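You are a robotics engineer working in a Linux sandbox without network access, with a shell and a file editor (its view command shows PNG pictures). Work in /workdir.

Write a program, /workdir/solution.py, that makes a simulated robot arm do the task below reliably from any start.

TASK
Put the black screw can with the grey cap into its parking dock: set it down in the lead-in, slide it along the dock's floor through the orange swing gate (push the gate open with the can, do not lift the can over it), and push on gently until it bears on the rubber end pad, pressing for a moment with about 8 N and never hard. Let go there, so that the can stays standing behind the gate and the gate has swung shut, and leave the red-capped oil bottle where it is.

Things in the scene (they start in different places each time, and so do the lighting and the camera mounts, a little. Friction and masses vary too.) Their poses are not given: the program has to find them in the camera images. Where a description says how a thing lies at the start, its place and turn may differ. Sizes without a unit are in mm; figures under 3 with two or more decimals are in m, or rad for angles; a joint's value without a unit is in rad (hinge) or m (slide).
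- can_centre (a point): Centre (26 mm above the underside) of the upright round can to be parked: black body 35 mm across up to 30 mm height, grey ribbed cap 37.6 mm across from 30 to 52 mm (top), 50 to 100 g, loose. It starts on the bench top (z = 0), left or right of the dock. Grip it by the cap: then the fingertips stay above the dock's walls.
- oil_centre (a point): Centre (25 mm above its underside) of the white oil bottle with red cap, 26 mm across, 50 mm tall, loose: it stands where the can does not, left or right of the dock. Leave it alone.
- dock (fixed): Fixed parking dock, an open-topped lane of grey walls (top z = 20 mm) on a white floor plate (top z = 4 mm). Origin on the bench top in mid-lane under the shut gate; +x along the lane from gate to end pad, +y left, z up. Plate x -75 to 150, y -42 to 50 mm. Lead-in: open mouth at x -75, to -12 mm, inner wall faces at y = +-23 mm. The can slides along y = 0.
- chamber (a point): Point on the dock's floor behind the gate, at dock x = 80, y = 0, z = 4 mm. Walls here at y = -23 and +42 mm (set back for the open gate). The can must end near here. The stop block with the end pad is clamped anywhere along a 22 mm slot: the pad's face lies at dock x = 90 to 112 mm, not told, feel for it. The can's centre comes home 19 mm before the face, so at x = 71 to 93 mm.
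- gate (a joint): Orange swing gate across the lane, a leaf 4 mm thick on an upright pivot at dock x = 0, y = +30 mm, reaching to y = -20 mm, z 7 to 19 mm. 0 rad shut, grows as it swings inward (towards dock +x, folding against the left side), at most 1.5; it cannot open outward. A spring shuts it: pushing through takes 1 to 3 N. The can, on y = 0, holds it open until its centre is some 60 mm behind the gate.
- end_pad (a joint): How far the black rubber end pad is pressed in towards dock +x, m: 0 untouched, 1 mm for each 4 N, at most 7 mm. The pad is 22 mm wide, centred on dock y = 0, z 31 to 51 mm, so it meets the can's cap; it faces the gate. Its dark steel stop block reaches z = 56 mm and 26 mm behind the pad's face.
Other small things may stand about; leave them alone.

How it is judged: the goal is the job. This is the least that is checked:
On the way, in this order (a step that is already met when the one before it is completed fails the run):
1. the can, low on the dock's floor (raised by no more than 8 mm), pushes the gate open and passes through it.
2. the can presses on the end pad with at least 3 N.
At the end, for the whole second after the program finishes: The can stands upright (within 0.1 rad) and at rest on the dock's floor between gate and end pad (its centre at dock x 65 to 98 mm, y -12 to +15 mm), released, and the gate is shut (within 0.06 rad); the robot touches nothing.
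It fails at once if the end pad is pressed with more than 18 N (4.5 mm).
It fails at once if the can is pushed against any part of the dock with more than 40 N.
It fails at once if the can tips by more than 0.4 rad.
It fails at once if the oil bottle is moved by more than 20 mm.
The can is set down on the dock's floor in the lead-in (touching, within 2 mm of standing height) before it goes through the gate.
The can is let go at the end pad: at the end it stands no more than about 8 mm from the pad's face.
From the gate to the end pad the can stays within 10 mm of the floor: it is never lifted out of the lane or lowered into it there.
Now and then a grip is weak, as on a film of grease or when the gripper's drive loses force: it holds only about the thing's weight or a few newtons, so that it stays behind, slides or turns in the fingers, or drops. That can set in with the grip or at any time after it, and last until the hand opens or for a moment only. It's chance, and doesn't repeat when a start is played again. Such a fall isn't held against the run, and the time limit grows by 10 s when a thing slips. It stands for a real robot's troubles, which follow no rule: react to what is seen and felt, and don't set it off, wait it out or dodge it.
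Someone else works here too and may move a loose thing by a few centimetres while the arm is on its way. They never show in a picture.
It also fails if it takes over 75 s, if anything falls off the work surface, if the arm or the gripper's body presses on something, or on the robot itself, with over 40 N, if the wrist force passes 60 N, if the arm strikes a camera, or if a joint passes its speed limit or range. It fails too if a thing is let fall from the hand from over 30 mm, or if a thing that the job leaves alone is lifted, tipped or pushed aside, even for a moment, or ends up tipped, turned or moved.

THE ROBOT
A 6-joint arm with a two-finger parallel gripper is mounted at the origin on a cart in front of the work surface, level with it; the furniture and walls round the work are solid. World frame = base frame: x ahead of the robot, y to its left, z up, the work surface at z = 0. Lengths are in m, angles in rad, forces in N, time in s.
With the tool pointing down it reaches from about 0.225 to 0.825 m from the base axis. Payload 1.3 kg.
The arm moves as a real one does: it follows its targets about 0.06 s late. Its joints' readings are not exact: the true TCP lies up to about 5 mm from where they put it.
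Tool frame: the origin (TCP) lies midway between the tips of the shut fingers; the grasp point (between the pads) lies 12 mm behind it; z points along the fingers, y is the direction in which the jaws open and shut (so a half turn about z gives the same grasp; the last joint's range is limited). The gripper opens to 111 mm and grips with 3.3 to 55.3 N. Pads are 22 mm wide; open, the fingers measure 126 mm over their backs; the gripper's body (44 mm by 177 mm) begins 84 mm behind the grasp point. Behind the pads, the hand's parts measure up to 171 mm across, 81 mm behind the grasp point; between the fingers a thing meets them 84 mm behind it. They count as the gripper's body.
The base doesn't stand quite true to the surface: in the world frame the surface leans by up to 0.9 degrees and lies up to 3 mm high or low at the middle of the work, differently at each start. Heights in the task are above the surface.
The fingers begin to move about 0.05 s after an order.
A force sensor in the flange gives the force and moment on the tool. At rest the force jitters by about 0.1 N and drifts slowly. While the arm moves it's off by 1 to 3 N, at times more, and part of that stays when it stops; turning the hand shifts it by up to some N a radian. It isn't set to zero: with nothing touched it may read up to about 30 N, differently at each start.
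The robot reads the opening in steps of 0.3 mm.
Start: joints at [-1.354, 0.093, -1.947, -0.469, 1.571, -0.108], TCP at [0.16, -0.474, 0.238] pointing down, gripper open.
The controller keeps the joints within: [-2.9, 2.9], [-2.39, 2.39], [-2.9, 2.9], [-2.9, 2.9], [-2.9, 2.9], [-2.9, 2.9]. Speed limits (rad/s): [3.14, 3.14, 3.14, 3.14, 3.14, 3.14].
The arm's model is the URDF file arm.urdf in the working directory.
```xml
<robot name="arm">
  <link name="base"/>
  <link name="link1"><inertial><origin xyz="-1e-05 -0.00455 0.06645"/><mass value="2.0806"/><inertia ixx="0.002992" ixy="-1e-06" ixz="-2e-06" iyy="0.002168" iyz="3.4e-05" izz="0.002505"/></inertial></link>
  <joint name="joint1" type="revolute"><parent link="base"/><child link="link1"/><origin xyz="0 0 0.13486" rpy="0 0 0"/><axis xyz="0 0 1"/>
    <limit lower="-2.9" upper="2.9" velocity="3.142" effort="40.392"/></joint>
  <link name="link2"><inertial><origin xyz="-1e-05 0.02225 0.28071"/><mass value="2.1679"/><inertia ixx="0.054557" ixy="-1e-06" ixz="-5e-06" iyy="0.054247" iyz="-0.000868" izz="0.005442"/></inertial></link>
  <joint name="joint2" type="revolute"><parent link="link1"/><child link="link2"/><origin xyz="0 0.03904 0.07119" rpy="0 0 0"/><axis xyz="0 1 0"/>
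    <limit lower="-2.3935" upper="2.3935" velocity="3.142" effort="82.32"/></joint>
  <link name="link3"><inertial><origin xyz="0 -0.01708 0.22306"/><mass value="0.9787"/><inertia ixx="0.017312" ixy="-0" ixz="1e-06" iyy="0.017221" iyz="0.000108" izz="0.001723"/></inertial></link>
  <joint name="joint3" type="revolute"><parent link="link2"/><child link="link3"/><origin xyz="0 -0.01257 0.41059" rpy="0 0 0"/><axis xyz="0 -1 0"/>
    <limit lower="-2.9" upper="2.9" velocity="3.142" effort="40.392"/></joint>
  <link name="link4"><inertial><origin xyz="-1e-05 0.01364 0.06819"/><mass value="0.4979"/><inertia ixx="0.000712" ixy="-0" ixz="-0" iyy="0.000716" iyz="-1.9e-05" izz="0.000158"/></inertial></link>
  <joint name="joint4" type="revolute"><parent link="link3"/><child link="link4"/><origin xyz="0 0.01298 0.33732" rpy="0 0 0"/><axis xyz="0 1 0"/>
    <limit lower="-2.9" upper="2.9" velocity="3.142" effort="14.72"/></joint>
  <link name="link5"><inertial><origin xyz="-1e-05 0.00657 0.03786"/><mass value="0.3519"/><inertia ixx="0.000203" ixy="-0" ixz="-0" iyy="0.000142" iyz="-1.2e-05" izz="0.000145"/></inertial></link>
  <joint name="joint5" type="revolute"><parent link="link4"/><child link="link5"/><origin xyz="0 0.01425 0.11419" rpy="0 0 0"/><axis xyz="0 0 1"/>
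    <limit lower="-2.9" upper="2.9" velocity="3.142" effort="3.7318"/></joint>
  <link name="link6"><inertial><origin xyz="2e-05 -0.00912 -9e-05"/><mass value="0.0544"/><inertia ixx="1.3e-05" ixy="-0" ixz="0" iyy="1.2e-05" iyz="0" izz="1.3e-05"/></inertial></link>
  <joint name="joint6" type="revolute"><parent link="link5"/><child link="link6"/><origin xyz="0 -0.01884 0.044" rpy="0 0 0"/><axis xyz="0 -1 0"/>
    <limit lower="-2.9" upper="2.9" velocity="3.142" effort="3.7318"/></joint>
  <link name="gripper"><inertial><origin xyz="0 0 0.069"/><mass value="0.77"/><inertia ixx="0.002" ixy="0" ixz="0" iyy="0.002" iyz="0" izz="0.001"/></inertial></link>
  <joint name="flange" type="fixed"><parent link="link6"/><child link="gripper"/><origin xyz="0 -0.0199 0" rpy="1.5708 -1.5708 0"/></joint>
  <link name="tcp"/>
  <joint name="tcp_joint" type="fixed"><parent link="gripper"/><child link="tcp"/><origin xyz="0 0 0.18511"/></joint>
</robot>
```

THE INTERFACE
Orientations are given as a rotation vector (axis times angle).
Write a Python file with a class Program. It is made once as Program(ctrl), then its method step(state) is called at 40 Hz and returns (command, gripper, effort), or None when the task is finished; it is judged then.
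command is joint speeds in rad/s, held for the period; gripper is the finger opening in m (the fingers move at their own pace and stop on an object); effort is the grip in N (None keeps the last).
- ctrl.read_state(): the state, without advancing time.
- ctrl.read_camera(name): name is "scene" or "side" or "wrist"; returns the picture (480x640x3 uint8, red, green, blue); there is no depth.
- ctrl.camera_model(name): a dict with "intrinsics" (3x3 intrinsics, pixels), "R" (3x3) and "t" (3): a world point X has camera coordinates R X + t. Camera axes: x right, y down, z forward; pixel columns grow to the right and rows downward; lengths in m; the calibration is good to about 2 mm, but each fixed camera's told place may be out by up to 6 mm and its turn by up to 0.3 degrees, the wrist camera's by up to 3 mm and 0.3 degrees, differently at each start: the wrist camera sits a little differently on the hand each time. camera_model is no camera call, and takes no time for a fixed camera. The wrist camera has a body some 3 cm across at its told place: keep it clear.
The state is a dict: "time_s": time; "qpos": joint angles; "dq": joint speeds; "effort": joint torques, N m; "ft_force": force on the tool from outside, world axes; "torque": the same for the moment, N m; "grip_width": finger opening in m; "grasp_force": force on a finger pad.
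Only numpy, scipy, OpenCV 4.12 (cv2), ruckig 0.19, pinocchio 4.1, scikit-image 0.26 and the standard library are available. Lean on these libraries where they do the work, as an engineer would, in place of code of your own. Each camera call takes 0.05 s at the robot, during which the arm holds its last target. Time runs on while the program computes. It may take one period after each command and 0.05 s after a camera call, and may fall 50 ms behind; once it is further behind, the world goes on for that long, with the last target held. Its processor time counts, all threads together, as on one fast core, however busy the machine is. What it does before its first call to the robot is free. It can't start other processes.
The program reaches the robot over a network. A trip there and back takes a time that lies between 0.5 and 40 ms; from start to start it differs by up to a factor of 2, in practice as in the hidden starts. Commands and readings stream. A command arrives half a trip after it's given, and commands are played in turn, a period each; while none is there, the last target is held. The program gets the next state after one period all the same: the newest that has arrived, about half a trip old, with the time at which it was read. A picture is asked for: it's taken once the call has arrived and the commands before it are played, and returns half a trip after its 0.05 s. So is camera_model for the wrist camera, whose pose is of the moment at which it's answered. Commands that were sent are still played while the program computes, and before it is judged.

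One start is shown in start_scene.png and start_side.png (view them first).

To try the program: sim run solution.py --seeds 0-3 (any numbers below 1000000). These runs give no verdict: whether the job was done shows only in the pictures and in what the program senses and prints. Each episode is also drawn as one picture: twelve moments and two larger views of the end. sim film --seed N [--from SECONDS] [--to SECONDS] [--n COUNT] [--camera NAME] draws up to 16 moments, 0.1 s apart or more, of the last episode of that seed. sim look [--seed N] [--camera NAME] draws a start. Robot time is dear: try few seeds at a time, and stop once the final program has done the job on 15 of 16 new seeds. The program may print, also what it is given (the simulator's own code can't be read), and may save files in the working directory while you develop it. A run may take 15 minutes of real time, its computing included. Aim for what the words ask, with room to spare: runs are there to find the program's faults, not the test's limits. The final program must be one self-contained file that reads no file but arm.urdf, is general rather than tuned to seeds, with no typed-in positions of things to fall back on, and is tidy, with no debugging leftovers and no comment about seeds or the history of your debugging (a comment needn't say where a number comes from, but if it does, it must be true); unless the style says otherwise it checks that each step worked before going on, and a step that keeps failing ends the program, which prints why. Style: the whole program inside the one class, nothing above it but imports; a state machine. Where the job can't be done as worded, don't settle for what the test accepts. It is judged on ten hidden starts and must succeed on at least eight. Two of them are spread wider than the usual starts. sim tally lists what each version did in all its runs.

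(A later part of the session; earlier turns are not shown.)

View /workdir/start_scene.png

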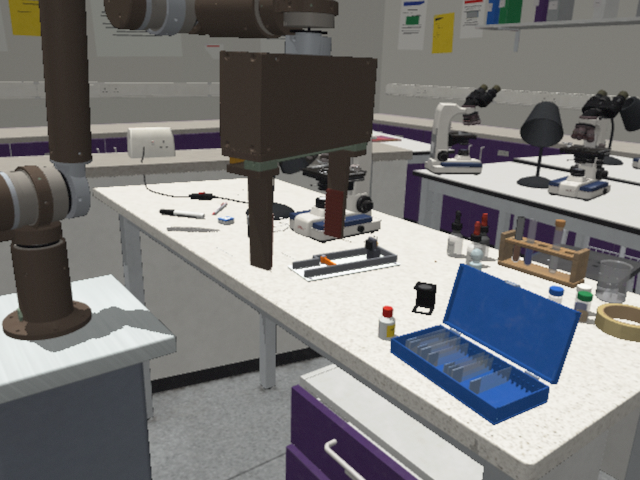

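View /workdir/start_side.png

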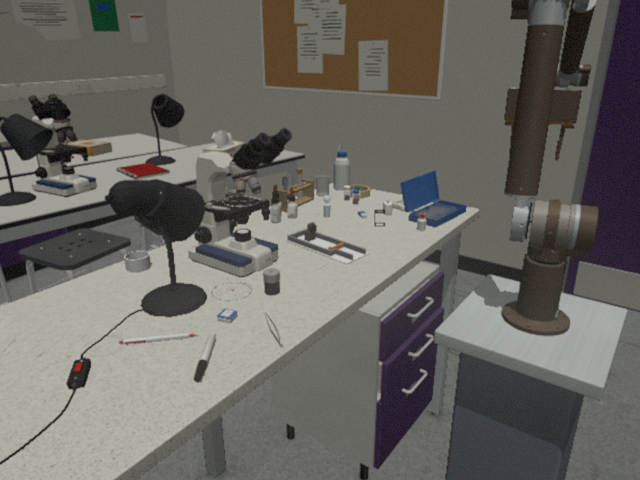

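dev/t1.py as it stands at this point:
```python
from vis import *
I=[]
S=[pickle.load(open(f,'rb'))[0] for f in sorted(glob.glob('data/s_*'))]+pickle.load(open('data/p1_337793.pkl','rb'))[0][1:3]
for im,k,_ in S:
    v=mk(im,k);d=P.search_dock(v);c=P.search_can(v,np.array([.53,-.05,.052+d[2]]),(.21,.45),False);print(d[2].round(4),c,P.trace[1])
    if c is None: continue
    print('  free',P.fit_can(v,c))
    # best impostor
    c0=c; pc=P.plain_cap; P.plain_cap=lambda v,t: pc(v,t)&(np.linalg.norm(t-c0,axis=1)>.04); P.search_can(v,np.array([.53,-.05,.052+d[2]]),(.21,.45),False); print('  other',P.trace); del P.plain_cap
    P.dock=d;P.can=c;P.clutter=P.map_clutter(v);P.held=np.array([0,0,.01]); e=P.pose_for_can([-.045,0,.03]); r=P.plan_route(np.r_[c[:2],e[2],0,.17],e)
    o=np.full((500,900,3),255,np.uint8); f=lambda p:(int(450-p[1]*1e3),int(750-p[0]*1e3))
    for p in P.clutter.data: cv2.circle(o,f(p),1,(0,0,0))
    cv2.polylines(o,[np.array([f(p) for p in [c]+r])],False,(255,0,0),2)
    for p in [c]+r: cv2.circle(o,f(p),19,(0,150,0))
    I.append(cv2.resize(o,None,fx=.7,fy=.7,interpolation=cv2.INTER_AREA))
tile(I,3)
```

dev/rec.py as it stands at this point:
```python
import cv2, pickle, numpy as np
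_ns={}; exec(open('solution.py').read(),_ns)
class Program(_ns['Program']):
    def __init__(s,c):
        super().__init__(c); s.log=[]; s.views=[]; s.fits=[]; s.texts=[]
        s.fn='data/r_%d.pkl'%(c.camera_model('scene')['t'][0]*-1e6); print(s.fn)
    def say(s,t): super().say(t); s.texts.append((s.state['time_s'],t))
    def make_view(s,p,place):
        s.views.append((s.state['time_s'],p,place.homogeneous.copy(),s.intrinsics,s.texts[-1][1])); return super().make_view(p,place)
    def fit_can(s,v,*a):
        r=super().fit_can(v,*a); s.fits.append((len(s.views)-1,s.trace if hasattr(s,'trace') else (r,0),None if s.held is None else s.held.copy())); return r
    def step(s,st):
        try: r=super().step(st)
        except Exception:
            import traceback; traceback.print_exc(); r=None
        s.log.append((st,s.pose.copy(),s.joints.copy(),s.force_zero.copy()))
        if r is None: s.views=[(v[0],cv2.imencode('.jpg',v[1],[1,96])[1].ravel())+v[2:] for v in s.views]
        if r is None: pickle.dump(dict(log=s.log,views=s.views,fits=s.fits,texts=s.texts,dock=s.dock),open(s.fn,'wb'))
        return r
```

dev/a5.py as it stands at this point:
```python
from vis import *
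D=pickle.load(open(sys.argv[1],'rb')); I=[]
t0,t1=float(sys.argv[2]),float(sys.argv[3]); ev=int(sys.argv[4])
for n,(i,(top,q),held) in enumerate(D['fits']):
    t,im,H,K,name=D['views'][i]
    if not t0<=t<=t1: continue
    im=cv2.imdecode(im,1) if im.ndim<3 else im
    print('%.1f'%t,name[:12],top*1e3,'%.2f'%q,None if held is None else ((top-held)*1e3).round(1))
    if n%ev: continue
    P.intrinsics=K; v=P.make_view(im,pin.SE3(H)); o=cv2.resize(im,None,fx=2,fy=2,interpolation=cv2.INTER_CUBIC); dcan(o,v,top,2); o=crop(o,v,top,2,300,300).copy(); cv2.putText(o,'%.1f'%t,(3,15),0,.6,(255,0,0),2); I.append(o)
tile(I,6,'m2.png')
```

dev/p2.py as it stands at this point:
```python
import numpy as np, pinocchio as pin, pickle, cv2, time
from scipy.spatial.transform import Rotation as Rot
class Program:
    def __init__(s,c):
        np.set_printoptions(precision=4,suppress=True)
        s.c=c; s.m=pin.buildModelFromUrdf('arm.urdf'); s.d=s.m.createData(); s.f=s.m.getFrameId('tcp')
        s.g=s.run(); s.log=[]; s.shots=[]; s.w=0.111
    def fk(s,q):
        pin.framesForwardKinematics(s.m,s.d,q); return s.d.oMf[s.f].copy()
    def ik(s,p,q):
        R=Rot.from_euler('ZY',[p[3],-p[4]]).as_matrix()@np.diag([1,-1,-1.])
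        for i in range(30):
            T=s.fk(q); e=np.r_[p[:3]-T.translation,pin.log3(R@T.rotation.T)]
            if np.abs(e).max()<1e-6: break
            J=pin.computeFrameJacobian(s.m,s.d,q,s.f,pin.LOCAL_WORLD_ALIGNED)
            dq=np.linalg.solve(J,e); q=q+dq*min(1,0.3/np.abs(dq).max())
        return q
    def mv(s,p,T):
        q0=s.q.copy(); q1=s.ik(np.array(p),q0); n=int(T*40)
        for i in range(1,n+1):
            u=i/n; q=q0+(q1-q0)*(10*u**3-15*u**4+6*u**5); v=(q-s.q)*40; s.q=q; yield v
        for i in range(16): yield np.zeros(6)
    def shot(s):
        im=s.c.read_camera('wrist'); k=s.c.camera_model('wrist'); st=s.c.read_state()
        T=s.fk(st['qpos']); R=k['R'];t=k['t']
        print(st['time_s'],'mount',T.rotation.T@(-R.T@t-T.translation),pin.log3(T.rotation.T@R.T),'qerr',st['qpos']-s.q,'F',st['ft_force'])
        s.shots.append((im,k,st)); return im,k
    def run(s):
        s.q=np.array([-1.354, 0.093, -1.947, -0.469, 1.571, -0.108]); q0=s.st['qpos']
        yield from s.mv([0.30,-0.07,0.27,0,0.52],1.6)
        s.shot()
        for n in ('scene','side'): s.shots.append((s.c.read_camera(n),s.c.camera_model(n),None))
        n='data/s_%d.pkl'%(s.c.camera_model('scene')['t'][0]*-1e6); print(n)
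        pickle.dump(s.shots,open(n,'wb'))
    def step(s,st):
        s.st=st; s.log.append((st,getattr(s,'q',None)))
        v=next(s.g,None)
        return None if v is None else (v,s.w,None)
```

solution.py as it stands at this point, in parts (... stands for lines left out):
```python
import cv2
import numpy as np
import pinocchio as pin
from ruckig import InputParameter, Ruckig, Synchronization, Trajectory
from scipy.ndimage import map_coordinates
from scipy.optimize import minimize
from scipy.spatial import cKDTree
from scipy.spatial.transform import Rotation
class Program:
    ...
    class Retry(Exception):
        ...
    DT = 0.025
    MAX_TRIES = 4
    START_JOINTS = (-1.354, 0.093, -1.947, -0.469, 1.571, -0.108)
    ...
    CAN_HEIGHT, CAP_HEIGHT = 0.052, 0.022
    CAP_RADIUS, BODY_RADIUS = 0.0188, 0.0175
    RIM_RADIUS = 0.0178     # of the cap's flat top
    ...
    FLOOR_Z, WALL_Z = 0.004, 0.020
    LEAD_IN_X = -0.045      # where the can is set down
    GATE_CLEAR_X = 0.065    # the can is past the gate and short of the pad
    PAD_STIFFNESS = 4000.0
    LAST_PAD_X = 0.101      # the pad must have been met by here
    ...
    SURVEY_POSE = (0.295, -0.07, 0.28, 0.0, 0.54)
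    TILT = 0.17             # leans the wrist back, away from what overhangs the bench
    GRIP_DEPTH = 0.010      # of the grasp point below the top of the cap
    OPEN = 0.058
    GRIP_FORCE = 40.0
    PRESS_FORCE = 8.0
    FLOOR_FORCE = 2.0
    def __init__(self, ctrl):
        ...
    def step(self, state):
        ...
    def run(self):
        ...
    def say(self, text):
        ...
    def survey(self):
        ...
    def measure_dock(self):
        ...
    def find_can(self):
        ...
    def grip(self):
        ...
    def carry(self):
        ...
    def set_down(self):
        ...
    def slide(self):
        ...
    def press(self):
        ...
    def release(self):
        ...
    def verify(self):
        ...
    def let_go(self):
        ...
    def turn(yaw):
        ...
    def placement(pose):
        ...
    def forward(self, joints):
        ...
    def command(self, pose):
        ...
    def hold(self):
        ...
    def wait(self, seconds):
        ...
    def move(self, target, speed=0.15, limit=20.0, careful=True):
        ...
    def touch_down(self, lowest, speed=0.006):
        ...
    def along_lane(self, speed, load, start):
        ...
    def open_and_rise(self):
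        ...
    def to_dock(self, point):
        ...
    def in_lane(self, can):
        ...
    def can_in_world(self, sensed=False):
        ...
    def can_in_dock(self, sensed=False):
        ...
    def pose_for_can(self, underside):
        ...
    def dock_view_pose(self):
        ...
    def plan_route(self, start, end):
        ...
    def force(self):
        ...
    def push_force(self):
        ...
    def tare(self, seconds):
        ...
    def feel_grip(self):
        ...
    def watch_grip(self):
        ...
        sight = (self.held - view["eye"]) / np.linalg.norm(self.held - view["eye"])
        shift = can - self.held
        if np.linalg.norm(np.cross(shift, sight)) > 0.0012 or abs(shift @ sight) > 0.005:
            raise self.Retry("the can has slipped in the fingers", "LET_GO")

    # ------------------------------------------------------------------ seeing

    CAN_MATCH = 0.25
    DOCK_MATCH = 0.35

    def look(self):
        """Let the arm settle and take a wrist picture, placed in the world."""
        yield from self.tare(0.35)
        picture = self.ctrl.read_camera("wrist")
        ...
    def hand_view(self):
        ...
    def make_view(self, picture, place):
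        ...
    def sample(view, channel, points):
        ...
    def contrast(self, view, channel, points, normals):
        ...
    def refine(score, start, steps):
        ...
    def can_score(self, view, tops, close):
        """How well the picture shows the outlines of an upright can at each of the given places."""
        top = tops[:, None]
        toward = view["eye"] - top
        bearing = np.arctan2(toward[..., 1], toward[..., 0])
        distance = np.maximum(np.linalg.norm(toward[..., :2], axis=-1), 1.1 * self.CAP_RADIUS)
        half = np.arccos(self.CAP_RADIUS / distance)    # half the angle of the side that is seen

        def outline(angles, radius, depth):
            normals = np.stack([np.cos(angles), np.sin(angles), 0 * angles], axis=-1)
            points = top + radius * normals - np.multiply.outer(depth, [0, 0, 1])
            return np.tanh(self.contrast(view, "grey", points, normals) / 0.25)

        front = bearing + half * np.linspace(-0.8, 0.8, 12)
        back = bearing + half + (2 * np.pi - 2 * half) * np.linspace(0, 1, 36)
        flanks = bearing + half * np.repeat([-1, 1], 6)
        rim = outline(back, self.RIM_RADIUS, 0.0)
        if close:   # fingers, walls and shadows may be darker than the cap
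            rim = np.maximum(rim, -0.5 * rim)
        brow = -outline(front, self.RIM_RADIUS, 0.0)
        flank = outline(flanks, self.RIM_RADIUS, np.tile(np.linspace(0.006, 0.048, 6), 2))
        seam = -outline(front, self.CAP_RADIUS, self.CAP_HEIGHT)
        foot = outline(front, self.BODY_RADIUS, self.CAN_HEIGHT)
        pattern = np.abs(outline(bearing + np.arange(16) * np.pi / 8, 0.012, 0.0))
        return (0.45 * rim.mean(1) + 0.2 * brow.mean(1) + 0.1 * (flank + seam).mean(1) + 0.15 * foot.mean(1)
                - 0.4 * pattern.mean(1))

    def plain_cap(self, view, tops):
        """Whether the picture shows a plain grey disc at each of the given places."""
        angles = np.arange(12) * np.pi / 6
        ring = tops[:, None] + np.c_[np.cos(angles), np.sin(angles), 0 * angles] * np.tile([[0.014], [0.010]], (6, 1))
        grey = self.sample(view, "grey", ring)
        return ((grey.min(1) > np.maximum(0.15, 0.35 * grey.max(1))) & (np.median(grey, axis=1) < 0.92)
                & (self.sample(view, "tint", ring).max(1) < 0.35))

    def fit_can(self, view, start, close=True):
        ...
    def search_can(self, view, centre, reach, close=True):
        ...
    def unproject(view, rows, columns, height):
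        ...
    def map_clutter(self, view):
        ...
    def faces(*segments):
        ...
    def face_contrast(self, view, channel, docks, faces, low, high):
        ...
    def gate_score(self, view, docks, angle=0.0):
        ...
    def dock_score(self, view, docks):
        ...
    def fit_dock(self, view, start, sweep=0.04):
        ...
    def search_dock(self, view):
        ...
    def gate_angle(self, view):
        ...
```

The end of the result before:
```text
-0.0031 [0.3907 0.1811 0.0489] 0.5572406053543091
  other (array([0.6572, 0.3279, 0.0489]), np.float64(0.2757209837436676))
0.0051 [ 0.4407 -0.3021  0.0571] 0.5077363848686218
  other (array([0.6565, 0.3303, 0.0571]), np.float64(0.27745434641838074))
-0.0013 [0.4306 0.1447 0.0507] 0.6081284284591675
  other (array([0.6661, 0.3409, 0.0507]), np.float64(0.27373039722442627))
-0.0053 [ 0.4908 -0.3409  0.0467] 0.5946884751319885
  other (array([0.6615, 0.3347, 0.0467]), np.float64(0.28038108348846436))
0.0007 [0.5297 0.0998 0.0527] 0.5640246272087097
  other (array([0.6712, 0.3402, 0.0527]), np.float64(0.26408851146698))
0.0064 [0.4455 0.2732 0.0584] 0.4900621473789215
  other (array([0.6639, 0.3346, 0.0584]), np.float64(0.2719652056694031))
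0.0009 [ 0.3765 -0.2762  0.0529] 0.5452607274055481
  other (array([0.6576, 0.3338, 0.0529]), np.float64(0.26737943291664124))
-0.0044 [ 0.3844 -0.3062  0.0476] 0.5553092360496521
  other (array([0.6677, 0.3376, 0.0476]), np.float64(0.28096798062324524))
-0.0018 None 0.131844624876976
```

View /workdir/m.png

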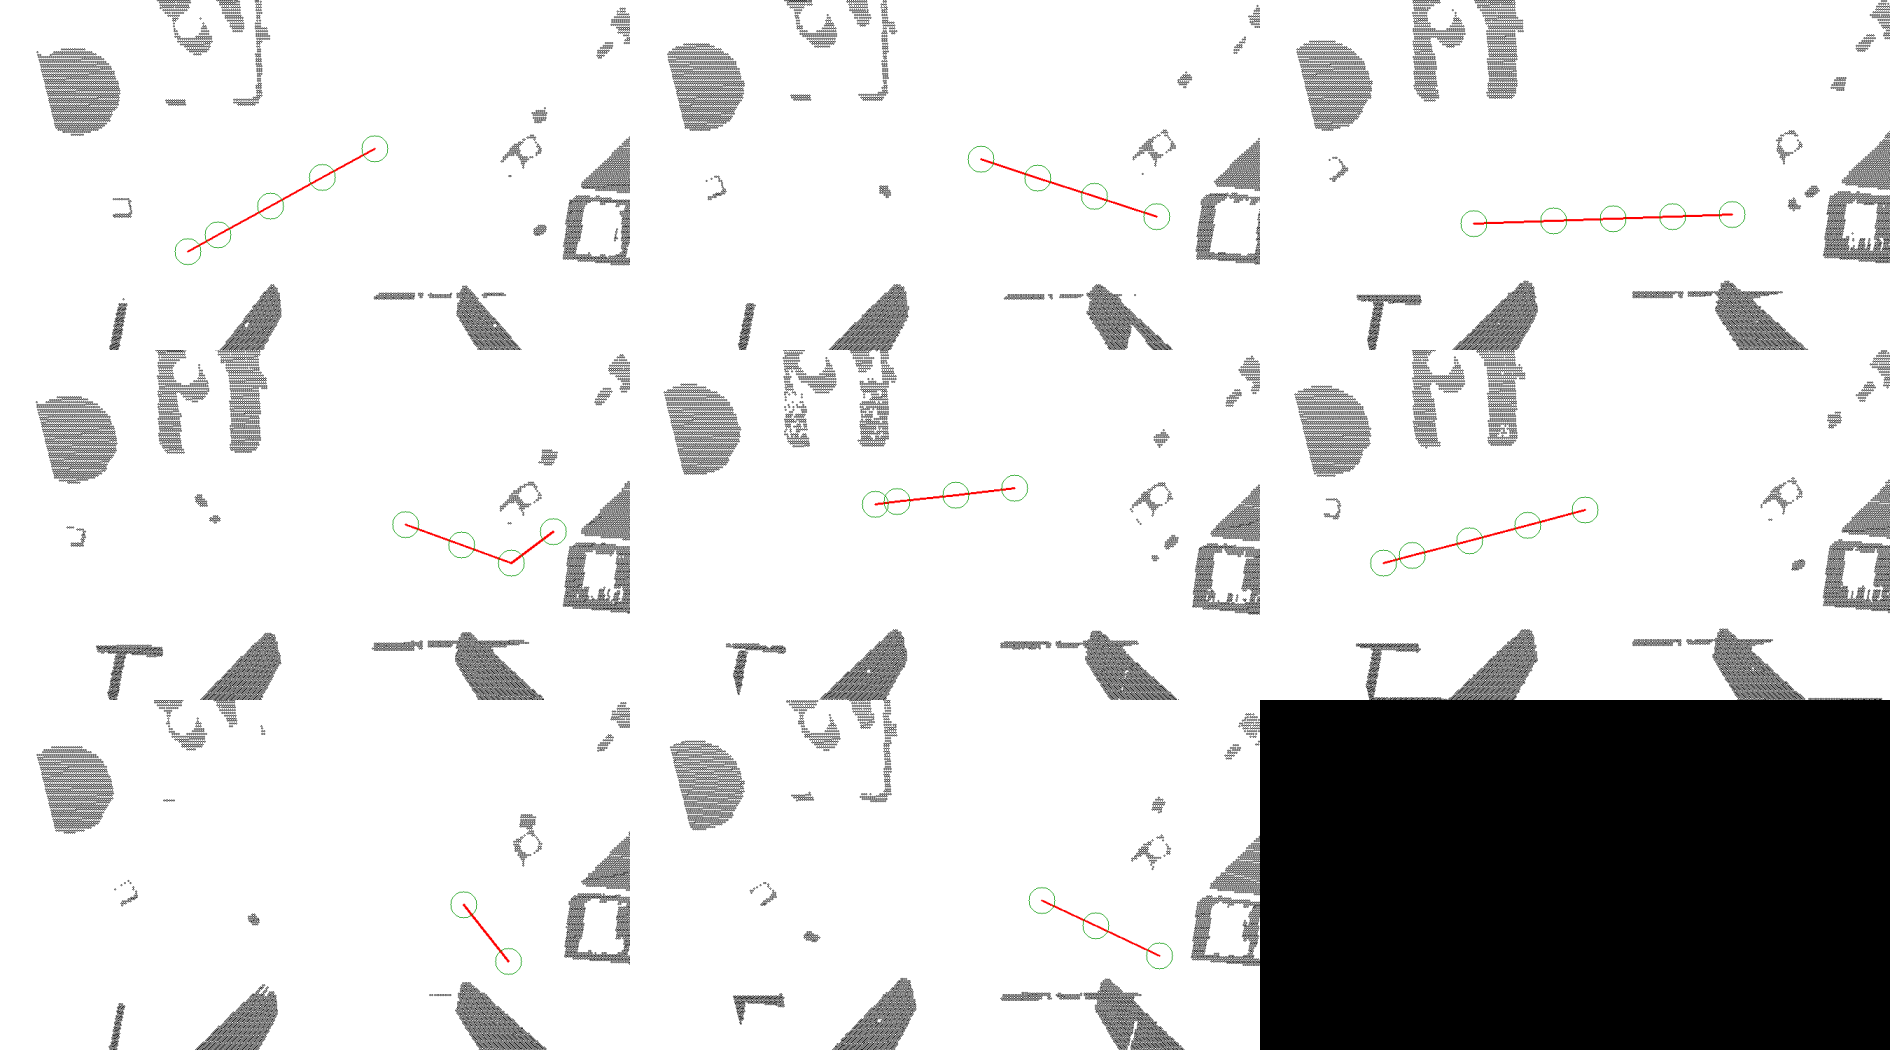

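```bash
cd /workdir; python - <<'E'
s=open('solution.py').read()
i=s.index("        return (0.45 * rim"); j=s.index("    def plain_cap")
s=s[:i]+'''        weights = (0.45, 0.2, 0.1, 0.1, 0.15, -0.4) if close else (0.25, 0.25, 0.15, 0.15, 0.2, -0.4)
        return np.dot(weights, [part.mean(1) for part in (rim, brow, flank, seam, foot, pattern)])

'''+s[j:]
s=s.replace("CAN_MATCH = 0.25","CAN_MATCH = 0.23")
open('solution.py','w').write(s)
E
python dev/t1.py | grep -v free; sim run dev/rec.py --seeds 3,11,20,23
```

```text
-0.0031 [0.3907 0.1812 0.0489] 0.5624168135225772
  other (array([ 0.7154, -0.1436,  0.0489]), np.float64(0.21270629377104347))
0.0051 [ 0.4407 -0.3022  0.0571] 0.5251169219613074
  other (array([0.6104, 0.3502, 0.0571]), np.float64(0.15236233111936598))
-0.0013 [0.4306 0.1448 0.0507] 0.6099615886807441
  other (array([0.6178, 0.3585, 0.0507]), np.float64(0.15028604374383575))
-0.0053 [ 0.4908 -0.3409  0.0467] 0.608306822553277
  other (array([0.6611, 0.3346, 0.0467]), np.float64(0.22524380690883847))
0.0007 [0.5297 0.0998 0.0527] 0.5624043598771096
  other (array([0.6596, 0.3399, 0.0527]), np.float64(0.14060324535239488))
0.0064 [0.4456 0.2733 0.0584] 0.5221096441149712
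  other (array([0.6491, 0.3349, 0.0584]), np.float64(0.13559262135531752))
0.0009 [ 0.3765 -0.2765  0.0529] 0.5429500439204276
  other (array([0.6104, 0.3545, 0.0529]), np.float64(0.1548583465104457))
-0.0044 [ 0.3844 -0.3062  0.0476] 0.571502648666501
  other (array([0.6676, 0.3375, 0.0476]), np.float64(0.2303695156238973))
-0.0018 None 0.11300807856023312
seed 3: stopped at 4.62 s: joint 6 passed its speed limit (4.62 s)
  peaks (forces smoothed over 0.04 s; joint_speed as a share of its limit): {'wrist_N': 17.36, 'joint_speed': 1.28}; upsets: ['can was moved 25 mm at 3.2 s']
  printed:
    data/r_436815.pkl
      0.0 s  SURVEY
      2.4 s  SURVEY failed: the dock is not in sight
      2.4 s  SURVEY
seed 11: ran (36.73 s, 0.7 s of it while the program computed)
  peaks (forces smoothed over 0.04 s; joint_speed as a share of its limit): {'wrist_N': 8.39, 'joint_speed': 0.59}
  printed:
    data/r_427323.pkl
      0.0 s  SURVEY
      2.4 s  MEASURE_DOCK
      4.9 s  dock at [ 0.5815 -0.0997 -0.0034 -0.3259]
      4.9 s  FIND_CAN
      7.2 s  can at [0.3923 0.1827 0.051 ]
      7.2 s  GRIP
     10.6 s  CARRY
     15.4 s  SET_DOWN
     18.8 s  floor felt -1.7 mm from where it was seen
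     18.8 s  SLIDE
     25.1 s  PRESS
     31.5 s  pressed with 7.6 N at dock x = 92.5 mm
     32.3 s  RELEASE
     33.6 s  VERIFY
     35.2 s  can at dock x = 88.3, y = -0.5 mm, 2.2 mm from the pad; gate at -0.00 rad
     35.2 s  the can is parked and the gate is shut
seed 20: ran (68.68 s, 8.15 s of it while the program computed)
  peaks (forces smoothed over 0.04 s; joint_speed as a share of its limit): {'wrist_N': 3.06, 'joint_speed': 0.64}; upsets: ['can was moved 26 mm at 4.2 s']
  printed:
    data/r_451267.pkl
      0.0 s  SURVEY
      2.4 s  MEASURE_DOCK
      5.4 s  dock at [ 0.5035 -0.2167  0.0036 -0.0265]
      5.4 s  FIND_CAN
     16.6 s  FIND_CAN failed: the can keeps moving
     16.6 s  SURVEY
     19.3 s  FIND_CAN
     33.4 s  FIND_CAN failed: the can keeps moving
     33.4 s  SURVEY
     36.1 s  FIND_CAN
     50.3 s  FIND_CAN failed: the can keeps moving
     50.3 s  SURVEY
     53.0 s  FIND_CAN
     67.2 s  FIND_CAN failed: the can keeps moving
     67.2 s  giving up: FIND_CAN failed 4 times, last because the can keeps moving
seed 23: ran (38.91 s, 1.22 s of it while the program computed)
  peaks (forces smoothed over 0.04 s; joint_speed as a share of its limit): {'wrist_N': 10.14, 'joint_speed': 0.58}; upsets: ['can was moved 27 mm at 3.8 s']
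  printed:
    data/r_439628.pkl
      0.0 s  SURVEY
      2.4 s  MEASURE_DOCK
      4.9 s  dock at [ 0.5683 -0.0652  0.0074 -0.2757]
      4.9 s  FIND_CAN
     10.5 s  can at [ 0.4636 -0.2876  0.0584]
     10.5 s  GRIP
     13.8 s  CARRY
     18.3 s  SET_DOWN
     22.3 s  floor felt -5.7 mm from where it was seen
     22.3 s  SLIDE
     28.7 s  PRESS
     33.5 s  pressed with 7.8 N at dock x = 81.1 mm
     34.3 s  RELEASE
     35.7 s  VERIFY
     37.2 s  can at dock x = 78.4, y = 2.0 mm, 0.8 mm from the pad; gate at 0.01 rad
     37.2 s  the can is parked and the gate is shut
seed 3 drawn, picture: /workdir/pics/film_17_3.png
seed 11 drawn, picture: /workdir/pics/film_17_11.png
seed 20 drawn, picture: /workdir/pics/film_17_20.png
seed 23 drawn, picture: /workdir/pics/film_17_23.png
4 run
```

```bash
cd /workdir; python dev/a5.py data/r_451267.pkl 5 9 1; python dev/a5.py data/r_439628.pkl 5 14 1; python - <<'E'
import pickle,cv2,numpy as np
I=[]
for f,ix in (('451267',(1,2,3)),('451267',(4,5,6)),('439628',(2,3,4)),('439628',(5,6,12))):
    D=pickle.load(open(f'data/r_{f}.pkl','rb')); I.append(np.hstack([cv2.imdecode(D['views'][i][1],1) for i in ix]))
cv2.imwrite('m.png',np.vstack(I)[...,::-1])
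E
sed -i 's/0.30,-0.07,0.27,0,0.52/0.30,-0.07,0.27,0,0.54/' dev/p2.py; sim run dev/p2.py --seeds 3 | grep data
```

View /workdir/m.png

```text
7.1 FIND_CAN [ 355.2892 -263.2069   51.8434] 0.37 None
8.3 FIND_CAN [ 355.4784 -263.0915   52.4684] 0.20 None
8.3 FIND_CAN [ 379.4771 -224.2037   37.5042] 0.18 None
8.3 FIND_CAN [ 323.5939 -229.4466   40.929 ] 0.09 None
7.1 FIND_CAN [ 464.3581 -288.6816   64.035 ] 0.21 None
7.1 FIND_CAN [ 456.0389 -339.9063   56.6236] 0.09 None
7.1 FIND_CAN [ 452.5551 -336.5422   24.0787] 0.13 None
8.8 FIND_CAN [ 462.9171 -287.5957   59.6736] 0.51 None
10.5 FIND_CAN [ 463.6419 -287.5935   58.37  ] 0.37 None
12.8 GRIP [643.5142 -86.4369  57.9867] 0.54 None
    data/s_436815.pkl
Traceback (most recent call last):
  File "/workdir/dev/a5.py", line 10, in <module>
    P.intrinsics=K; v=P.make_view(im,pin.SE3(H)); o=cv2.resize(im,None,fx=2,fy=2,interpolation=cv2.INTER_CUBIC); dcan(o,v,top,2); o=crop(o,v,top,2,300,300).copy(); cv2.putText(o,'%.1f'%t,(3,15),0,.6,(255,0,0),2); I.append(o)
                                                                                                                                                                    ~~~~~~~~~~~^^^^^^^^^^^^^^^^^^^^^^^^^^^^^^^^^^^^
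cv2.error: OpenCV(4.12.0) :-1: error: (-5:Bad argument) in function 'putText'
> Overload resolution failed:
>  - Layout of the output array img is incompatible with cv::Mat
>  - Expected Ptr<cv::UMat> for argument 'img'
```

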